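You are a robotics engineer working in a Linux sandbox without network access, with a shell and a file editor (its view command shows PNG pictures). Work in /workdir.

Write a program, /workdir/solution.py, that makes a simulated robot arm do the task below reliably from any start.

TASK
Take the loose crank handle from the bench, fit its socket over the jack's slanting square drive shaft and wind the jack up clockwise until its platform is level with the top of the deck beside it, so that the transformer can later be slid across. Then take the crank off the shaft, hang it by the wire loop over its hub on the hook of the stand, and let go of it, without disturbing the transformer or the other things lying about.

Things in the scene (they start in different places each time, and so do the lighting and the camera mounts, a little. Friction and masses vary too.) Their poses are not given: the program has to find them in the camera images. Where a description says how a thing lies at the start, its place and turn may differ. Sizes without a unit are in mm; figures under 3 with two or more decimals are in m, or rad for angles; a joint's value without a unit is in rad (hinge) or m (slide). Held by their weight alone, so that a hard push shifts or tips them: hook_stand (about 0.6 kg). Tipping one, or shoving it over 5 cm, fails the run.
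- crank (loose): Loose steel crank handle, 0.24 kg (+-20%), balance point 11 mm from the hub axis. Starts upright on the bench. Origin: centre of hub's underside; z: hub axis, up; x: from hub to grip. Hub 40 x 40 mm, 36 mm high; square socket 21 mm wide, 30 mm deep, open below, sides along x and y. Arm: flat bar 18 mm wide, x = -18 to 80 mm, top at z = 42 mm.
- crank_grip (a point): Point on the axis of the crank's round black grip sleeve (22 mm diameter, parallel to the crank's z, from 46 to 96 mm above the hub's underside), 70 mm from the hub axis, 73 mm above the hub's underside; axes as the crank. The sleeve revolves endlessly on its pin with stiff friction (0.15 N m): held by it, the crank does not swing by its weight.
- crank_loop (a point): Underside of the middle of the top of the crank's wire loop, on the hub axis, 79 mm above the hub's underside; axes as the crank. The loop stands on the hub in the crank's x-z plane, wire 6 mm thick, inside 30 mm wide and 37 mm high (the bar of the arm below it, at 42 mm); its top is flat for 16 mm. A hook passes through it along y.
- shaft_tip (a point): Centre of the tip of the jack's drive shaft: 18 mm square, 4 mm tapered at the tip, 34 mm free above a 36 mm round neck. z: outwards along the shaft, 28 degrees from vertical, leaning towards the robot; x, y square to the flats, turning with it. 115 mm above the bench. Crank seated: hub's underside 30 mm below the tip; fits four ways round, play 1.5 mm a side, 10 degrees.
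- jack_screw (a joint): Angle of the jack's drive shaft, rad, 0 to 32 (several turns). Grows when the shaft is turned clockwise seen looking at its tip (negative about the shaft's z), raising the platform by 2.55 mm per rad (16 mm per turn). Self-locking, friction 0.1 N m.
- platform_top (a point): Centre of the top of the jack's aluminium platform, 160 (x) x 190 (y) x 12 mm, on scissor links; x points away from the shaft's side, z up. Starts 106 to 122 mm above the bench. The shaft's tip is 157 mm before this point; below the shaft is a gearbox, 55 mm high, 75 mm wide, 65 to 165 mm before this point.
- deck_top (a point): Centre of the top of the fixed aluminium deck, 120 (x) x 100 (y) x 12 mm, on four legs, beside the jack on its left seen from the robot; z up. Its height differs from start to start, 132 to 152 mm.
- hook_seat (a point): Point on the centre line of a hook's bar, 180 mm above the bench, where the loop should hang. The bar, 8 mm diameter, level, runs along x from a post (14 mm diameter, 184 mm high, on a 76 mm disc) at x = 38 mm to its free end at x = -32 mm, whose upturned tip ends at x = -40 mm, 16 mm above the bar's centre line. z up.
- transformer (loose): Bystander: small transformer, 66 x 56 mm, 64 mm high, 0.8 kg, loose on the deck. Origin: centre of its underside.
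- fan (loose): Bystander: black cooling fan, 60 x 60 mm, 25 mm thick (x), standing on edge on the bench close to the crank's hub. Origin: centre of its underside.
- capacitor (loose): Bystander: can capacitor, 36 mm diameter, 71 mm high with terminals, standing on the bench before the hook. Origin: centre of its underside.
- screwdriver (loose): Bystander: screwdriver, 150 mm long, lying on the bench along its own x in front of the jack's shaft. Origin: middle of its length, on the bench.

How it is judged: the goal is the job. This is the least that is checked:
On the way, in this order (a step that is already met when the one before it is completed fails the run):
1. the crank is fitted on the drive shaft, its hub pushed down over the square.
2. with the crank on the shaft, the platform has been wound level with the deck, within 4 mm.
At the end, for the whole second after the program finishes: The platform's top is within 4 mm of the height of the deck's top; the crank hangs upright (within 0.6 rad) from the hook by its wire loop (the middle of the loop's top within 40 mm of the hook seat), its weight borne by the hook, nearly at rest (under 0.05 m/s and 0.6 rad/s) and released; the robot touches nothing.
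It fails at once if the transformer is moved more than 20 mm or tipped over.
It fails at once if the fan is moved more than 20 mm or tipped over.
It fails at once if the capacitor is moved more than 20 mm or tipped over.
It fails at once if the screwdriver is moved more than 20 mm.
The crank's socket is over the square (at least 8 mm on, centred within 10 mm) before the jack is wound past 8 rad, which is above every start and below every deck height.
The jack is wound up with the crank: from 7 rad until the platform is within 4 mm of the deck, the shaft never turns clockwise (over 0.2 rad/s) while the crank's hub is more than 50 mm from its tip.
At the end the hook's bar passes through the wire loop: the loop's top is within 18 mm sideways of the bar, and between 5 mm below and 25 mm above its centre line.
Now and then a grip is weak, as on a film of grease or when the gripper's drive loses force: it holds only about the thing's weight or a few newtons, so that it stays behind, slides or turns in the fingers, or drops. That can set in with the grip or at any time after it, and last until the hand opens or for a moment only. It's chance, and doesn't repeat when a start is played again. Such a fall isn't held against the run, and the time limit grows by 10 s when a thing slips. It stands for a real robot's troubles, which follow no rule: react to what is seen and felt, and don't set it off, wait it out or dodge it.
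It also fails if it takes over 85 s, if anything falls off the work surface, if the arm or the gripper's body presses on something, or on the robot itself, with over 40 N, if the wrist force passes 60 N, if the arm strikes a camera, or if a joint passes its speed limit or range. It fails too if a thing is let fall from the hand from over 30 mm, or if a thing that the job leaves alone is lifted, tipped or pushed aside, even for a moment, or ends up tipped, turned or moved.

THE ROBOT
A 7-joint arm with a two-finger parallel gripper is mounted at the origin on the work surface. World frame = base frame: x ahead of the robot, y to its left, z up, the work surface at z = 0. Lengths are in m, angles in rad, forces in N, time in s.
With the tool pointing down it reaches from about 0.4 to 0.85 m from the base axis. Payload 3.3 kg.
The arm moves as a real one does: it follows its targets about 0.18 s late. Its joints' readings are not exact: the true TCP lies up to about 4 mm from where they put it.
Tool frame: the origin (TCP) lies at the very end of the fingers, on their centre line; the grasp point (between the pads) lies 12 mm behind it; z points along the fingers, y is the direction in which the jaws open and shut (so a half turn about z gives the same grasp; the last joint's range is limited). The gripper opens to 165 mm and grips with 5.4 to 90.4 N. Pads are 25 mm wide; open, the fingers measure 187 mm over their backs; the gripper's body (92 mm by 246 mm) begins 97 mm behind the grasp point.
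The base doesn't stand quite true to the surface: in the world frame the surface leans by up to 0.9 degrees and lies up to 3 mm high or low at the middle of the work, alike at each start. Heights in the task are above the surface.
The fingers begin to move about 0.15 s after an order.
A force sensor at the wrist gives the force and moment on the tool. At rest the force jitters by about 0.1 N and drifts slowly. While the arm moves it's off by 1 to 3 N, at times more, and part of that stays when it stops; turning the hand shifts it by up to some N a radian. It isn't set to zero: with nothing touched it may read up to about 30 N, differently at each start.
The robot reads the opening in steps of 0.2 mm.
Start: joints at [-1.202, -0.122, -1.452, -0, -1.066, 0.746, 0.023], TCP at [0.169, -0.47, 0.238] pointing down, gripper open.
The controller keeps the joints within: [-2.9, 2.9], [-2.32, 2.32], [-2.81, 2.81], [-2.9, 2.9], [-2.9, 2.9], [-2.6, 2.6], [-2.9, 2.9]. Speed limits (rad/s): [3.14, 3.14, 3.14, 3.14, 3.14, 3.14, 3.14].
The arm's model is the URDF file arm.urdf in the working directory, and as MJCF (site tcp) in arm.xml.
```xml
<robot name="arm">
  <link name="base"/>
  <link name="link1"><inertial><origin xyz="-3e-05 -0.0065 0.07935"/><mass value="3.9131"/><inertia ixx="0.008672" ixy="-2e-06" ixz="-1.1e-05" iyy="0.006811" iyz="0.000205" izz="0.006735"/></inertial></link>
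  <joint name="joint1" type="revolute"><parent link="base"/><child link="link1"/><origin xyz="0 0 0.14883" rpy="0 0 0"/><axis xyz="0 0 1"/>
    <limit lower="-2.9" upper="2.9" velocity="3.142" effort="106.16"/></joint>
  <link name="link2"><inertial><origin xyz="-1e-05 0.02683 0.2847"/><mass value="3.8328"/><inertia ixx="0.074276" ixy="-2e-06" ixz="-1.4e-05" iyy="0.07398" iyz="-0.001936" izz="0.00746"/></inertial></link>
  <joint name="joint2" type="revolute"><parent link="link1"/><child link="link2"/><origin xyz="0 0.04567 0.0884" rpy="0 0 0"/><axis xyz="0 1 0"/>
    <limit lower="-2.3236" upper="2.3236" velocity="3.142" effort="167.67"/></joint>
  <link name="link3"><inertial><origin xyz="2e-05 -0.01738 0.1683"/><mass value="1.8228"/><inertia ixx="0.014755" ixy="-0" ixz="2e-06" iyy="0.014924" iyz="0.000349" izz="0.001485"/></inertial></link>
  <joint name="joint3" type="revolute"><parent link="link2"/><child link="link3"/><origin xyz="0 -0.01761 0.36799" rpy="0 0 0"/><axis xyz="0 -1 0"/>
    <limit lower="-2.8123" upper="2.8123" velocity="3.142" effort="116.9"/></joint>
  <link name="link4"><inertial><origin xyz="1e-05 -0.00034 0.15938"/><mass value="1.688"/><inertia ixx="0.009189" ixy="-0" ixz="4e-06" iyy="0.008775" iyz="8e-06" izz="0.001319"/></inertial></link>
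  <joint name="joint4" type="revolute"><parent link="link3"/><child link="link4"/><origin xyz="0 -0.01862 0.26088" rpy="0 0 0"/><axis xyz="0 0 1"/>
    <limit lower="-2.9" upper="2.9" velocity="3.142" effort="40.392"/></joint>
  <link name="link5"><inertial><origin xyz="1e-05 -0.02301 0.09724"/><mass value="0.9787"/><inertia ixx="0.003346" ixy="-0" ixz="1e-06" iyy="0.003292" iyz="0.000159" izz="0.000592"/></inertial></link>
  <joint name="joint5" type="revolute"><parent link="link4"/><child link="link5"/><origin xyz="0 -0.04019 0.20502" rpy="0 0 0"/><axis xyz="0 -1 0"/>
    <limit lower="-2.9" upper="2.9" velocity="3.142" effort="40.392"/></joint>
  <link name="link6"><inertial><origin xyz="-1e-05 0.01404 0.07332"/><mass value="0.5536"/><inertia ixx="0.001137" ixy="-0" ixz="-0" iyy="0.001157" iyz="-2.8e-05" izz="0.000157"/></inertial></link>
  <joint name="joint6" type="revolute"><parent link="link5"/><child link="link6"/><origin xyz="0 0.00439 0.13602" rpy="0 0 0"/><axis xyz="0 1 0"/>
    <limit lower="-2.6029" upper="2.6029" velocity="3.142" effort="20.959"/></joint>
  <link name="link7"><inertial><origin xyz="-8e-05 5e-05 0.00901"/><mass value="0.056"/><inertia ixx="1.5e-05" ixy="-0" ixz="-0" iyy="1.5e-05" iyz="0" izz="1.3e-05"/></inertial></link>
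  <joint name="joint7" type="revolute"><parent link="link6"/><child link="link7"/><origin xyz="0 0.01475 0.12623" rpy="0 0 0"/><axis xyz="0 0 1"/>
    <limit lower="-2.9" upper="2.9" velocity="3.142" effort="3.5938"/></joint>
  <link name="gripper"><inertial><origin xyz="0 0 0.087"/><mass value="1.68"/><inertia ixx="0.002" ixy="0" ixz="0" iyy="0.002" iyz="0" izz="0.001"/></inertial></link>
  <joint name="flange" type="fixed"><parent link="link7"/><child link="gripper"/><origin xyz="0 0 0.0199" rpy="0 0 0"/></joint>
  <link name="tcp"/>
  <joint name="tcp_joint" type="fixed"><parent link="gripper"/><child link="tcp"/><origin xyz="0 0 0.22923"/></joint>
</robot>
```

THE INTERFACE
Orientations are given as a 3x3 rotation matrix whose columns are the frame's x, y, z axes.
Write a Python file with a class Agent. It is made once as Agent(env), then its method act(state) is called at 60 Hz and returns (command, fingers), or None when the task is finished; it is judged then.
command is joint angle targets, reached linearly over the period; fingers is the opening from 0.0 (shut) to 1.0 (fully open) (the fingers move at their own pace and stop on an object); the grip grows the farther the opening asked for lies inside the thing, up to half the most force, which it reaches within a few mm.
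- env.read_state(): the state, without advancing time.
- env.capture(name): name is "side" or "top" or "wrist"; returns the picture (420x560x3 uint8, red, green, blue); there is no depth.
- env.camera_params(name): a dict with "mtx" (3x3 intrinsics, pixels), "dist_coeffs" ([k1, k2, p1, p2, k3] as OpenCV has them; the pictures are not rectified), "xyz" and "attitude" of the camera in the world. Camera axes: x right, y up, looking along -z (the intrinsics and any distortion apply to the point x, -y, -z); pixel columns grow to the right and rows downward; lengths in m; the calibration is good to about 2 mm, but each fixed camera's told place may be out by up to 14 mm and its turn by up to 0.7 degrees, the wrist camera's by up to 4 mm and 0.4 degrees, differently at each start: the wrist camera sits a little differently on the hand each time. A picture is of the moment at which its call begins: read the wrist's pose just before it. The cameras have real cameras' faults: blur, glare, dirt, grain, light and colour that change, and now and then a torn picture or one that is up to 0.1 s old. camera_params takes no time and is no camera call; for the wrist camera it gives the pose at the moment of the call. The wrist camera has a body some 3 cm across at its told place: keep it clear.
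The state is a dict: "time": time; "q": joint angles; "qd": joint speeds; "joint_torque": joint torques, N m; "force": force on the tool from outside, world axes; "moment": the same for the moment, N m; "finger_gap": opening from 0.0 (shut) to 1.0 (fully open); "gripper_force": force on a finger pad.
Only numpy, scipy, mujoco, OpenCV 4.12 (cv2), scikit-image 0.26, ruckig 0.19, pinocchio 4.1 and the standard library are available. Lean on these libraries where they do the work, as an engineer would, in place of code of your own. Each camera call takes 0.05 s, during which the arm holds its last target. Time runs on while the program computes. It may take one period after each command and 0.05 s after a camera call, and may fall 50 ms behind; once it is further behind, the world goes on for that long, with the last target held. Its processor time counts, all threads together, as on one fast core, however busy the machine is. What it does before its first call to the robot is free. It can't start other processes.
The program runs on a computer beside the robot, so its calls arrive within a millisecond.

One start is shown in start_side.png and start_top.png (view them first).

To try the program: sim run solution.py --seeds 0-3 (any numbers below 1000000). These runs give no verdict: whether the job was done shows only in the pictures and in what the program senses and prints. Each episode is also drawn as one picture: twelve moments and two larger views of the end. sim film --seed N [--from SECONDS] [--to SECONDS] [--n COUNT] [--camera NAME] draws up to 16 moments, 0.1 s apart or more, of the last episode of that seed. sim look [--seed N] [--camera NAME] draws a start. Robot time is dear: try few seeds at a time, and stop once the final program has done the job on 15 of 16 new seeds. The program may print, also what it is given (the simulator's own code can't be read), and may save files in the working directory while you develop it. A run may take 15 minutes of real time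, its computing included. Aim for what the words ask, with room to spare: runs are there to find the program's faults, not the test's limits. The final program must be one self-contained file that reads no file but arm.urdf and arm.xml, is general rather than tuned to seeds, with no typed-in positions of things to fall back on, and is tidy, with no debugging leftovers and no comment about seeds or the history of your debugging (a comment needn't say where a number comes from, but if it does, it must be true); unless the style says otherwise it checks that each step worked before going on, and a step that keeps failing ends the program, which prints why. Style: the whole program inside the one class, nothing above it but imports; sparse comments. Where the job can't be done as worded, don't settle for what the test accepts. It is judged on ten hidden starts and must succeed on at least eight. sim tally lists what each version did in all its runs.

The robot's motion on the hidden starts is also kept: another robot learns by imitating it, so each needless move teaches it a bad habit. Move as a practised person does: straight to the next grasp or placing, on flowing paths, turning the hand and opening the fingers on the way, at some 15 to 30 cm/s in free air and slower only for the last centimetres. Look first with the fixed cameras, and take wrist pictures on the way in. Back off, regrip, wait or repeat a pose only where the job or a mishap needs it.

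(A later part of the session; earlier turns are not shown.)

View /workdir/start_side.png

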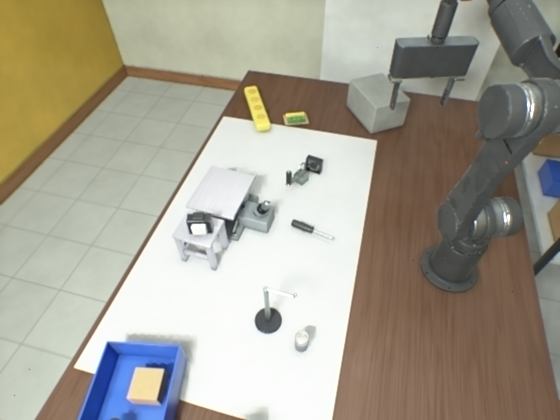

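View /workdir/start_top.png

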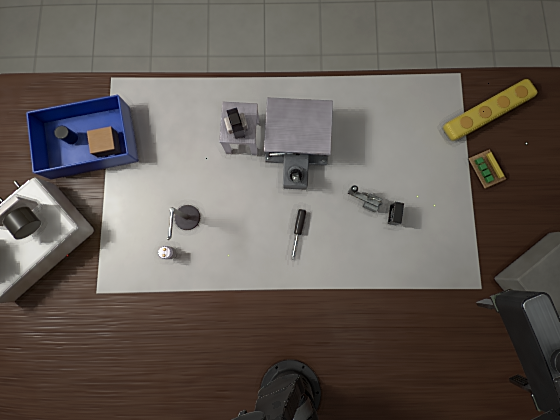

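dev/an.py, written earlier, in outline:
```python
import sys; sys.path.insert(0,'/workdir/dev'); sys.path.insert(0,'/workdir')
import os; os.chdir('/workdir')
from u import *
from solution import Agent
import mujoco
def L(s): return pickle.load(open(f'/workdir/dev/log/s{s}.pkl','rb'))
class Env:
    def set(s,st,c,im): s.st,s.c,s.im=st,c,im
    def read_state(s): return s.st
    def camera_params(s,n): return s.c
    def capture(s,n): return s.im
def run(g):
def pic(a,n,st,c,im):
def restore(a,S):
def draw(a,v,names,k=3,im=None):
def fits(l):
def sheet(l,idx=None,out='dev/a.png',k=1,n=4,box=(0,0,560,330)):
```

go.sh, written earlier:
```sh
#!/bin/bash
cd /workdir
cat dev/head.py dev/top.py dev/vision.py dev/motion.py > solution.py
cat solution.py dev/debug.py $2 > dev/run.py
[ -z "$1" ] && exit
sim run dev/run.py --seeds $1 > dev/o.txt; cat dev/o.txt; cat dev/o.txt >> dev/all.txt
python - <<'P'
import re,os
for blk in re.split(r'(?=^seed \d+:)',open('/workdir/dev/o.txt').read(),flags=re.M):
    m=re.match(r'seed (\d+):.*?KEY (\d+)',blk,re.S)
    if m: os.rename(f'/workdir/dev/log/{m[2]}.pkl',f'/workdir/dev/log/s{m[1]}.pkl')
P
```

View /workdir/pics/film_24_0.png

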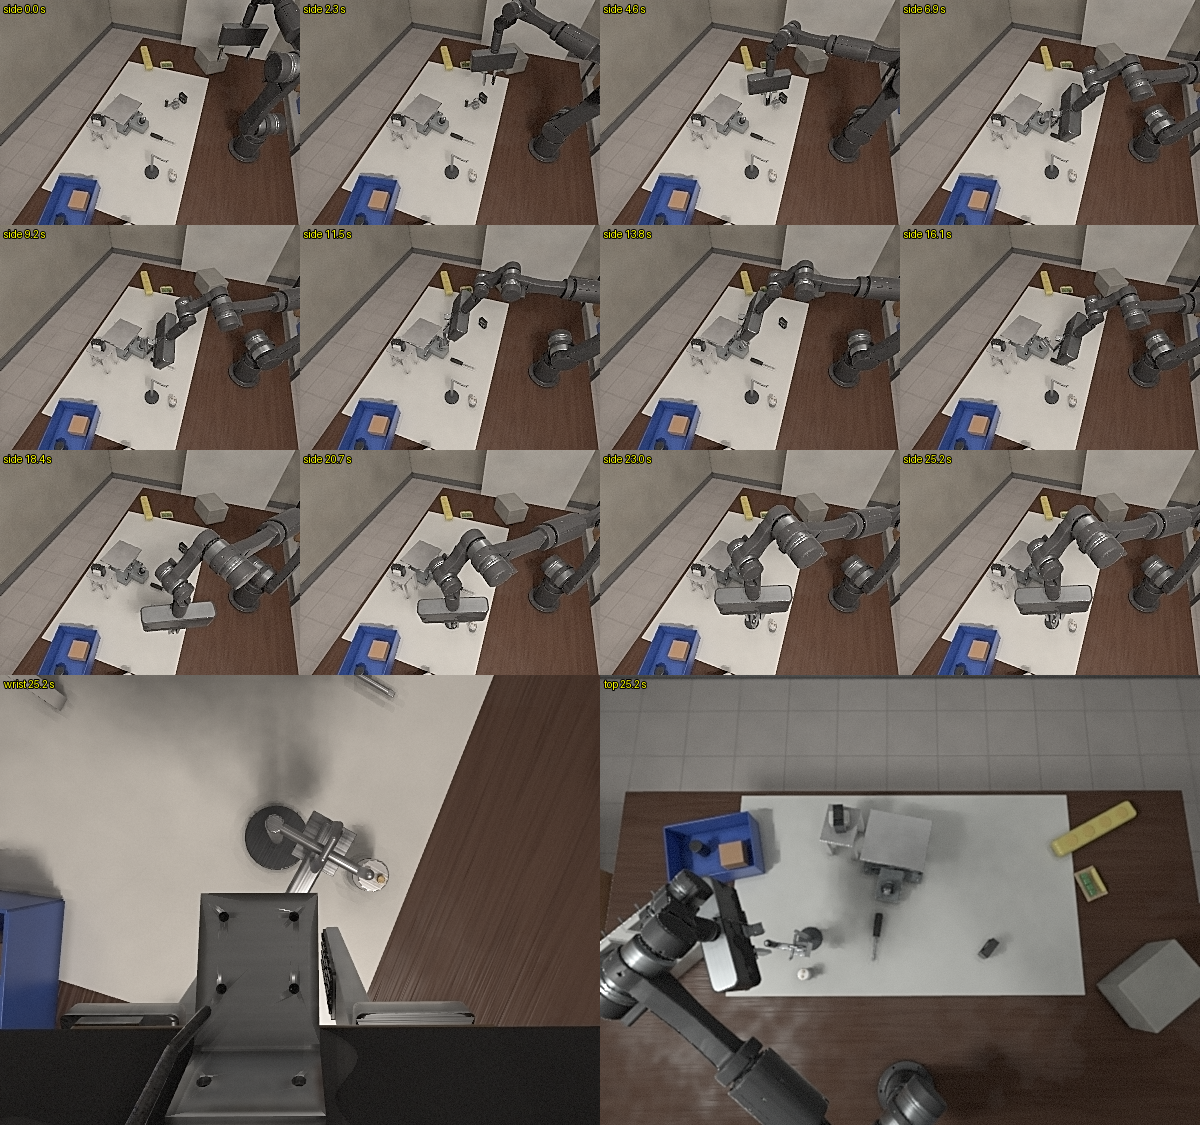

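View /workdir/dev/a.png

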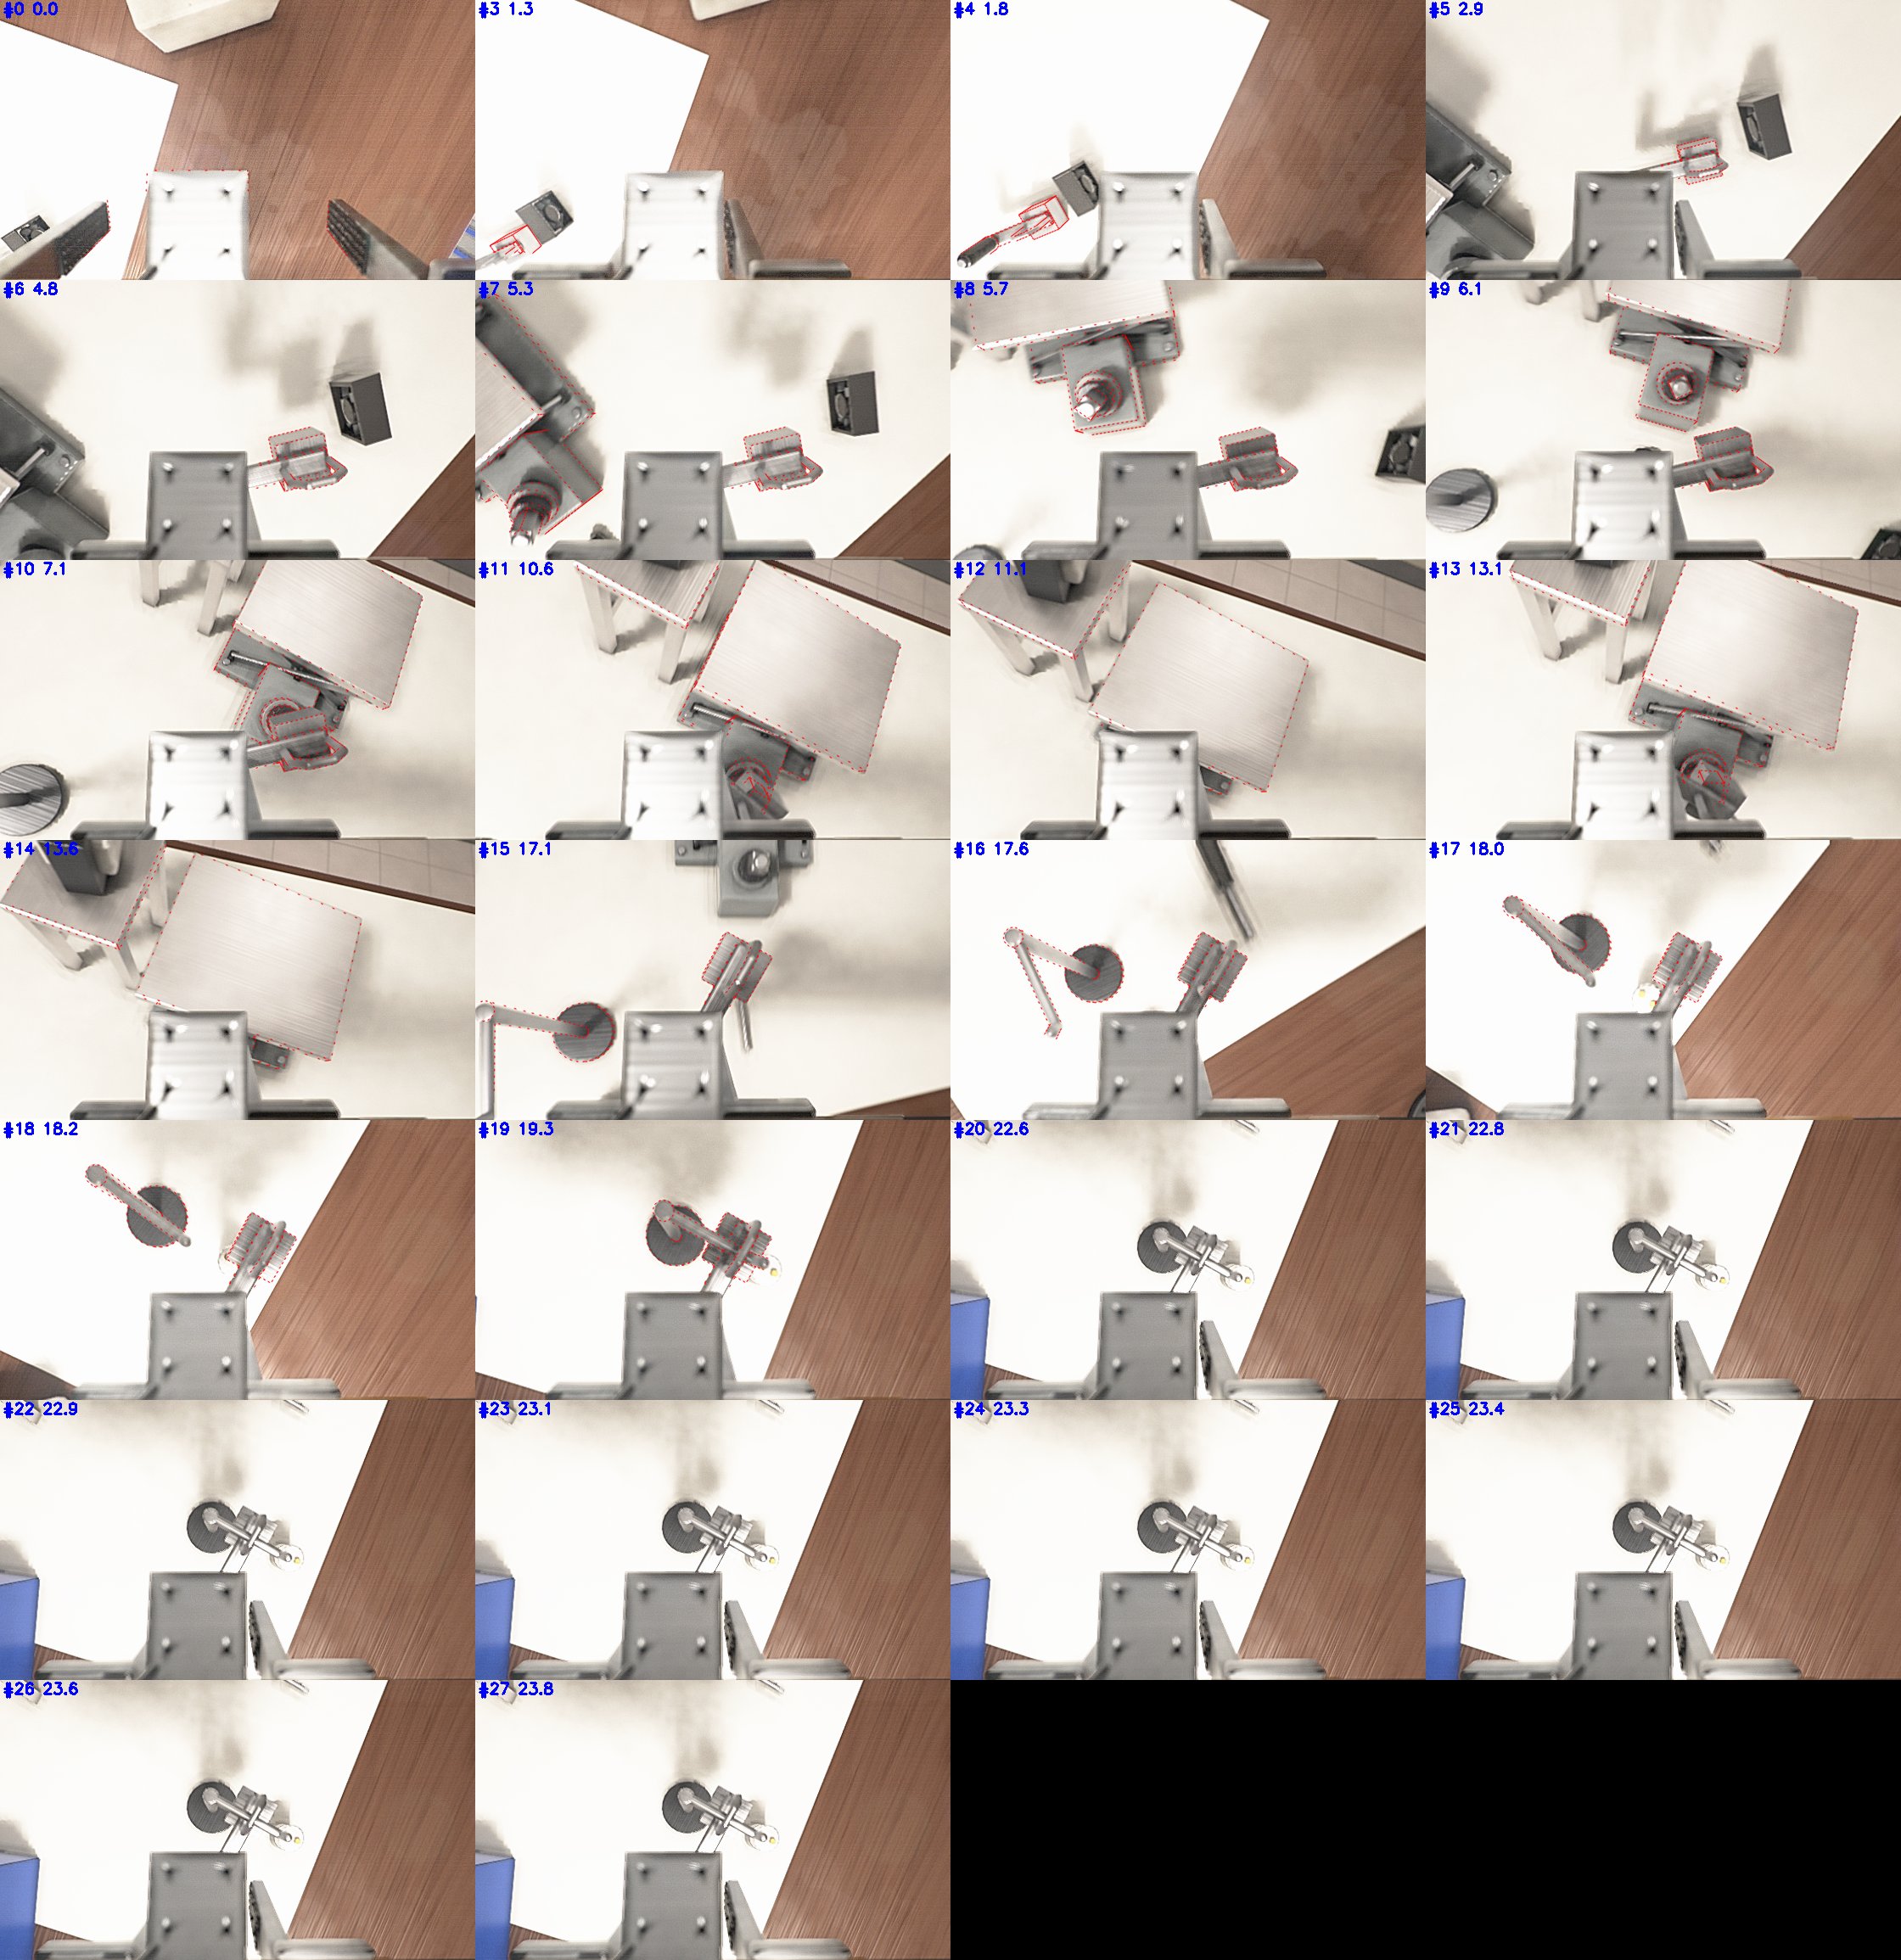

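```bash
cd /workdir && cat > dev/touch.py <<'E'


Logged = Agent
class Agent(Logged):
    def job(self):
        yield from super().job()
        yield from self.probe()
    def probe(self):
        self.holding = False
        self.fingers = 0.
        self.shift([0, 0, .07], .7)
        zs = []
        d = self.pose('deck', 'platform')[0]
        for i, loc in enumerate(([d[0] - 0.058, -.06, 0], [max(-.07, d[0] - .058), .075, 0], d + [-.062, -.035, 0])):
            loc = np.array(loc); loc[0] = d[0] - .062
            p, R = self.pose('platform'); at = p + R @ loc
            g = np.r_[at + [0, 0, .014], 0, 0, np.arctan2(R[1, 0], R[0, 0])]
            if i == 0:
                self.glide(g + [0, 0, .14, 0, 0, 0], None, .3); yield from self.arrive(.3)
            self.glide(g); yield from self.arrive(-.3)
            self.tare = self.force.copy()
            while self.felt()[2] < 3 and self.goal()[2] > at[2] - .012:
                self.origin[2] -= .009 * self.TICK; yield
            zs.append((loc[1], self.fk(self.state['q'])[0][2]))
            self.shift([0, 0, .018], .4); yield from self.arrive(0)
        (y0, z0), (y1, z1), (y2, z2) = zs
        slope = (z1 - z0) / (y1 - y0)
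        print('TOUCH deck-platform %.1f mm, slope %.1f mrad' % (1e3 * (z2 - z1 - slope * (y2 - y1)), 1e3 * slope))
E
dev/go.sh 1-6 dev/touch.py
```

```text
seed 1: ran (16.8 s, 0.05 s of it while the program computed)
  peaks (forces smoothed over 0.04 s; joint_speed as a share of its limit): {'wrist_N': 12.42, 'joint_speed': 0.55}
  printed:
    Stopped: socket does not go on
    KEY 65386 0.0:survey 0.1:survey/find_fixtures 0.4:survey/find_upright_crank 0.5:pick_up 5.0:seat 9.5:seat/insert 15.5:
    deck [106.7 167.2 151.7] shortfall 43.6 bench [-1.   0.3  5.2]
seed 2: ran (16.42 s, 0.06 s of it while the program computed)
  peaks (forces smoothed over 0.04 s; joint_speed as a share of its limit): {'wrist_N': 7.27, 'joint_speed': 0.47}
  printed:
    Stopped: socket does not go on
    KEY 50327 0.0:survey 0.1:survey/find_fixtures 0.5:survey/find_upright_crank 0.6:pick_up 5.5:seat 9.1:seat/insert 15.1:
    deck [ 87.2 166.9 135.7] shortfall 13.5 bench [-0.7  2.1  1.2]
seed 3: ran (39.43 s, 0.12 s of it while the program computed)
  peaks (forces smoothed over 0.04 s; joint_speed as a share of its limit): {'wrist_N': 10.47, 'joint_speed': 0.38}
  printed:
    TOUCH deck-platform -5.5 mm, slope 8.6 mrad
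    KEY 71284 0.0:survey 0.1:survey/find_fixtures 0.4:survey/find_upright_crank 0.5:pick_up 4.0:seat 7.6:seat/insert 9.6:wind 17.2:unseat 18.3:hang 25.6:probe 38.1:
    deck [ 98.3 165.3 148. ] shortfall -0.5 bench [-1.4 -2.1  3.6]
seed 4: ran (38.03 s, 0.07 s of it while the program computed)
  peaks (forces smoothed over 0.04 s; joint_speed as a share of its limit): {'wrist_N': 11.86, 'joint_speed': 0.41}
  printed:
    TOUCH deck-platform 0.7 mm, slope 8.5 mrad
    KEY 92346 0.0:survey 0.1:survey/find_fixtures 0.4:survey/find_upright_crank 0.5:pick_up 4.1:seat 7.6:seat/insert 9.7:wind 15.5:unseat 16.5:hang 24.2:probe 36.7:
    deck [123.  164.2 150.5] shortfall 0.3 bench [-2.7  7.9  5.7]
seed 5: ran (39.51 s, 0.06 s of it while the program computed)
  peaks (forces smoothed over 0.04 s; joint_speed as a share of its limit): {'wrist_N': 10.4, 'joint_speed': 0.39}
  printed:
    TOUCH deck-platform 0.2 mm, slope 8.3 mrad
    KEY 06094 0.0:survey 0.1:survey/find_fixtures 0.4:survey/find_upright_crank 0.5:pick_up 5.6:seat 9.2:seat/insert 11.1:wind 17.3:unseat 18.3:hang 26.1:probe 38.2:
    deck [ 96.5 165.3 142.5] shortfall 0.0 bench [-2.6  5.8  0.1]
seed 6: ran (16.39 s, 0.06 s of it while the program computed)
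  peaks (forces smoothed over 0.04 s; joint_speed as a share of its limit): {'wrist_N': 8.1, 'joint_speed': 0.44}
  printed:
    Stopped: socket does not go on
    KEY 42674 0.0:survey 0.1:survey/find_fixtures 0.4:survey/find_upright_crank 0.6:pick_up 5.7:seat 9.1:seat/insert 15.1:
    deck [134.2 169.6 146.1] shortfall 33.9 bench [-0.7  2.6  1.1]
seed 1 drawn, picture: /workdir/pics/film_30_1.png
seed 2 drawn, picture: /workdir/pics/film_30_2.png
seed 3 drawn, picture: /workdir/pics/film_30_3.png
seed 4 drawn, picture: /workdir/pics/film_30_4.png
seed 5 drawn, picture: /workdir/pics/film_30_5.png
seed 6 drawn, picture: /workdir/pics/film_30_6.png
6 run
```

```bash
cd /workdir && for s in 1 2 6 3; do echo == $s; python - <<E
import sys; sys.path.insert(0,'dev')
from an import *
l=L($s); fits(l); sheet(l,list(range(3,19)),'dev/s$s.png')
t=[t for t,p in l['notes'] if 'insert' in p][0]; ticks(l,t,t+2.5,15)
E
done
```

View /workdir/dev/s1.png

View /workdir/dev/s2.png

View /workdir/dev/s3.png

```text
== 1
0.08 survey #0 hand 0.80 [ 184.4 -549.3  445. ] yaw -160.1 
3.88 pick_up #3 crank 0.79 [593.  138.1  72. ] yaw -33.4 
5.82 seat #4 held 0.75 [ -0.8  -1.4 -18.2] tilt [-0.6 -0.8] b 74.3
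8.18 seat #5 held 0.69 [ -1.   -1.3 -18.5] tilt [-0.6 -0.8] b 74.5
8.22 seat #5 jack 0.68 [606.  -54.2 113.4] yaw 9.8 spin -0.0 votes 0.00
8.25 seat #5 shaft 0.42 [606.  -54.2 113.1] yaw 8.7 spin -0.9 votes 0.00
9.17 seat #6 held 0.64 [ -1.   -1.1 -19. ] tilt [-0.7 -0.9] b 74.4
9.20 seat #6 jack 0.64 [606.1 -55.  113.5] yaw 9.1 spin -0.9 votes 0.00
9.50 t/insert [531.6  -8.9 149.3] F [0. 0. 0.] M [-0.14  1.11  0.09] gap 21.1 grip 45
9.75 t/insert [532.1  -9.3 148.1] F [ 0.1 -0.1  0.5] M [-0.14  1.11  0.1 ] gap 21.1 grip 45
10.00 t/insert [533.8  -9.6 146.1] F [ 0.  0. -0.] M [-0.14  1.13  0.09] gap 21.1 grip 45
10.25 t/insert [535.4  -9.6 142.3] F [ 0.2 -0.3  0.6] M [-0.15  1.12  0.09] gap 21.1 grip 45
10.50 t/insert [537.1  -8.8 138.8] F [ 0.3 -0.2  0.3] M [-0.13  1.1   0.09] gap 21.1 grip 45
10.75 t/insert [538.8  -8.2 135.9] F [-2.3  0.1  2.1] M [-0.48  1.1  -0.17] gap 21.1 grip 45
11.00 t/insert [539.8  -8.5 133.8] F [-3.2 -0.3  3.9] M [-0.25  1.28  0.03] gap 21.1 grip 45
11.25 t/insert [540.   -8.4 133.4] F [-3.5 -0.   4. ] M [-0.29  1.31  0.03] gap 21.1 grip 45
11.50 t/insert [539.5  -9.3 134.7] F [ 2.2 -0.6 -1.5] M [-0.21  0.88  0.1 ] gap 21.1 grip 45
11.75 t/insert [540.3  -8.2 132.6] F [-3.8 -0.5  5.3] M [-0.34  1.25 -0.04] gap 21.1 grip 45
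12.00 t/insert [541.4  -7.9 130.2] F [-6.4 -0.4  7.2] M [-0.33  1.37  0.03] gap 21.1 grip 45
== 2
0.08 survey #0 hand 0.86 [ 187.2 -548.7  445.6] yaw -160.3 
4.36 pick_up #3 crank 0.69 [554.9 293.   74.7] yaw -7.8 
6.29 seat #4 held 0.78 [ -0.1   0.  -18.8] tilt [ 0.4 -0.3] b 104.7
7.21 seat #5 held 0.65 [ -0.2  -0.  -19.3] tilt [ 0.3 -0.4] b 104.8
7.24 seat #5 jack 0.46 [568.2 -35.7 116.7] yaw -8.8 spin 0.0 votes 0.00
7.81 seat #6 held 0.75 [ -0.4   0.3 -19.5] tilt [ 0.2 -0.5] b 104.8
7.84 seat #6 jack 0.63 [565.9 -36.  113.7] yaw 42.4 spin 48.0 votes 0.19
7.88 seat #6 shaft 0.55 [565.8 -36.  113.5] yaw 39.7 spin 45.2 votes 0.19
8.79 seat #7 held 0.81 [ -0.7   0.5 -19.9] tilt [ 0.2 -0.5] b 104.7
8.82 seat #7 jack 0.71 [565.6 -36.3 113.3] yaw 39.7 spin 45.2 votes 0.19
9.12 t/insert [542.8  37.4 165.1] F [0. 0. 0.] M [0.17 0.98 0.02] gap 21.1 grip 45
9.38 t/insert [543.   37.  163.3] F [-0.1  0.1  0.1] M [0.18 0.97 0.02] gap 21.1 grip 45
9.62 t/insert [544.8  36.6 161. ] F [-0.4 -0.2  0.1] M [0.18 0.99 0.03] gap 21.1 grip 45
9.88 t/insert [546.5  36.3 157.1] F [-0.2  0.2 -0.2] M [0.16 0.98 0.02] gap 21.1 grip 45
10.12 t/insert [548.7  36.4 154.5] F [-3.1  2.5  4.5] M [0.49 1.21 0.12] gap 21.1 grip 45
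10.38 t/insert [549.3  36.6 154.2] F [-4.8  3.3  6.7] M [0.42 1.26 0.06] gap 21.1 grip 45
10.62 t/insert [549.3  36.5 154.5] F [-3.8  2.   4.8] M [ 0.21  1.28 -0.05] gap 21.1 grip 45
10.88 t/insert [547.6  36.3 154.9] F [-0.4 -0.3  1.3] M [ 0.04  0.81 -0.01] gap 21.1 grip 45
11.12 t/insert [547.5  36.4 154.8] F [-0.2 -0.2  1.1] M [ 0.03  0.85 -0.02] gap 21.1 grip 45
11.38 t/insert [548.7  37.  153.7] F [-4.   1.8  6.9] M [ 0.08  1.02 -0.05] gap 21.1 grip 45
11.62 t/insert [548.8  37.1 153.5] F [-4.5  2.3  7.9] M [ 0.08  1.06 -0.06] gap 21.1 grip 45
== 6
0.08 survey #0 hand 0.80 [ 187.1 -546.5  443.1] yaw -160.2 
4.53 pick_up #3 crank 0.67 [560.  334.4  72.6] yaw 46.3 
6.46 seat #4 held 0.66 [ -0.7  -1.8 -18.2] tilt [ 0.4 -0.5] b 75.1
7.12 seat #5 held 0.59 [ -0.9  -1.7 -18.2] tilt [ 0.4 -0.5] b 75.2
7.16 seat #5 jack 0.56 [577.6  36.1 114.8] yaw -3.2 spin 0.0 votes 0.00
7.76 seat #6 held 0.66 [ -1.1  -1.5 -18.6] tilt [ 0.4 -0.5] b 75.4
7.79 seat #6 jack 0.59 [579.7  33.3 113.4] yaw -3.2 spin 0.0 votes 0.00
7.83 seat #6 shaft 0.39 [579.7  33.3 113.3] yaw -2.9 spin 0.3 votes 0.00
8.76 seat #7 held 0.67 [ -1.2  -1.4 -18.9] tilt [ 0.5 -0.6] b 75.4
8.79 seat #7 jack 0.69 [579.7  30.8 113.9] yaw -2.5 spin 0.3 votes 0.00
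9.09 t/insert [516.7  93.4 149.4] F [0. 0. 0.] M [0.44 1.16 0.44] gap 21.1 grip 45
9.34 t/insert [516.9  91.8 148.1] F [-0.1 -0.4 -0.4] M [0.43 1.18 0.41] gap 21.1 grip 45
9.59 t/insert [518.7  91.7 145.9] F [-0.3 -0.2 -0.1] M [0.45 1.15 0.44] gap 21.1 grip 45
9.84 t/insert [520.4  91.6 141.9] F [-0.5 -0.2  0.1] M [0.46 1.15 0.45] gap 21.1 grip 45
10.09 t/insert [522.2  91.5 138.3] F [-0.7  0.2  0.2] M [0.45 1.16 0.45] gap 21.1 grip 45
10.34 t/insert [523.2  92.2 136.5] F [-6.9  2.3  6.4] M [0.58 1.64 0.41] gap 21.1 grip 45
10.59 t/insert [523.2  92.2 136.7] F [-6.6  2.   6.1] M [0.56 1.62 0.38] gap 21.1 grip 45
10.84 t/insert [522.9  92.  137.7] F [-1.9 -0.6  1.3] M [0.29 1.21 0.32] gap 21.1 grip 45
11.09 t/insert [522.4  91.8 137.6] F [-0.9 -0.2  1. ] M [0.37 1.01 0.42] gap 21.1 grip 45
11.34 t/insert [522.7  92.1 136.5] F [-3.   1.1  5. ] M [0.42 0.99 0.46] gap 21.1 grip 45
11.59 t/insert [522.9  92.3 136. ] F [-5.5  2.   7.1] M [0.48 1.16 0.46] gap 21.1 grip 45
== 3
0.08 survey #0 hand 0.57 [ 186.4 -546.2  443.5] yaw -160.2 
1.39 pick_up #3 crank 0.83 [ 555.  -244.7   71.7] yaw 37.9 
1.86 pick_up #4 crank 0.74 [ 556.  -245.8   71.7] yaw 37.2 
2.91 pick_up #5 crank 0.77 [ 556.8 -246.4   71. ] yaw 37.2 
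4.84 seat #6 held 0.76 [ -0.   -0.1 -17.9] tilt [-0.  -0.8] b 74.8
5.54 seat #7 held 0.69 [ -0.2   0.1 -18.3] tilt [-0.1 -0.7] b 74.8
5.58 seat #7 jack 0.44 [580.6  10.3 110.3] yaw 1.6 spin -0.0 votes 0.00
6.31 seat #8 held 0.68 [ -0.3   0.4 -18.8] tilt [ 0.  -0.8] b 74.9
6.34 seat #8 jack 0.59 [581.1   7.4 109.5] yaw 58.8 spin 54.0 votes 0.27
6.38 seat #8 shaft 0.70 [581.    7.2 109.6] yaw 58.8 spin 54.0 votes 0.27
7.29 seat #9 held 0.62 [ -0.5   0.5 -18.8] tilt [ 0.3 -0.8] b 75.0
7.33 seat #9 jack 0.71 [580.4   8.2 111.3] yaw 59.0 spin 54.0 votes 0.27
10.51 wind #10 jack 0.50 [579.5   7.7 112.1] yaw 10.4 spin 7.5 votes 0.27
10.54 wind #10 deck 0.71 [ 97.8 165.  150.4] plat -5.0
11.01 wind #11 jack 0.77 [579.1   7.3 111.1] yaw -50.7 spin -49.1 votes 0.27
11.04 wind #11 deck 0.69 [ 97.5 165.  150.6] plat -5.0
13.01 wind #12 jack 0.54 [579.2   6.6 111.5] yaw 40.7 spin 35.4 votes 0.27
13.04 wind #12 deck 0.60 [ 97.9 165.2 149.6] plat -5.0
13.51 wind #13 jack 0.74 [579.5   6.9 111.2] yaw -22.1 spin -21.6 votes 0.27
13.54 wind #13 deck 0.67 [ 97.8 165.2 149.7] plat -5.0
15.01 wind #14 jack 0.57 [579.9   6.  113. ] yaw 135.6 spin 137.1 votes 0.27
15.04 wind #14 deck 0.54 [ 97.7 165.2 149.7] plat -5.2
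15.51 wind #15 jack 0.64 [579.9   4.  113.5] yaw 85.5 spin 82.8 votes 0.27
15.54 wind #15 deck 0.50 [ 98.  165.3 148.7] plat -5.2
16.01 wind #16 jack 0.52 [579.    4.6 114.1] yaw 30.5 spin 25.7 votes 0.27
16.04 wind #16 deck 0.67 [ 98.  165.3 148.7] plat -5.2
16.51 wind #17 jack 0.71 [579.1   4.9 113.8] yaw -15.9 spin -15.9 votes 0.27
16.54 wind #17 deck 0.58 [ 98.3 165.3 148.1] plat -5.2
19.68 hang #18 held 0.58 [ -0.5   0.9 -19.1] tilt [-0.2 -0.5] b -56.5
19.71 hang #18 stand 0.70 [431.  277.6 179. ] yaw 13.0 
19.94 hang #19 held 0.55 [ -0.6   0.9 -19.3] tilt [-0.3 -0.3] b -56.4
19.98 hang #19 stand 0.77 [431.  278.1 178.9] yaw 13.5 
21.02 hang #20 held 0.73 [ -0.6   0.8 -19.4] tilt [-0.5 -0.1] b -56.4
21.06 hang #20 stand 0.72 [431.3 277.7 179.3] yaw 13.6 
7.64 t/insert [500.9  45.7 139.4] F [0. 0. 0.] M [0.07 1.12 0.02] gap 21.1 grip 45
7.89 t/insert [500.6  45.7 138.8] F [-0.1  0.   0.5] M [0.07 1.13 0.04] gap 21.1 grip 45
8.14 t/insert [502.2  46.3 136. ] F [0.  0.  0.4] M [0.1  1.12 0.03] gap 21.1 grip 45
8.39 t/insert [503.9  46.9 132.5] F [-0.1 -0.1  0.4] M [0.1  1.14 0.04] gap 21.1 grip 45
8.64 t/insert [505.7  46.6 129.1] F [0.  0.4 0.1] M [0.11 1.13 0.01] gap 21.1 grip 45
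8.89 t/insert [507.6  46.3 125.7] F [ 0.   0.2 -0.1] M [0.1  1.12 0.01] gap 21.1 grip 45
9.14 t/insert [510.5  46.2 120.5] F [0.4 0.1 0.1] M [0.1  1.12 0.03] gap 21.1 grip 45
9.39 t/insert [514.4  46.3 112.3] F [-0.4  0.1 -0.1] M [0.09 1.13 0.02] gap 21.1 grip 45
9.64 wind [516.   46.6 108.8] F [-5.7  1.2  5. ] M [ 0.1   1.45 -0.04] gap 21.1 grip 45
9.89 wind [517.4  48.7 109.2] F [-8.6 -0.1  6.2] M [-0.11  1.87 -0.22] gap 21.1 grip 45
10.14 wind [529.5  63.2 116.4] F [-7.8  0.1  4.3] M [-0.22  1.83 -0.28] gap 21.1 grip 45
```

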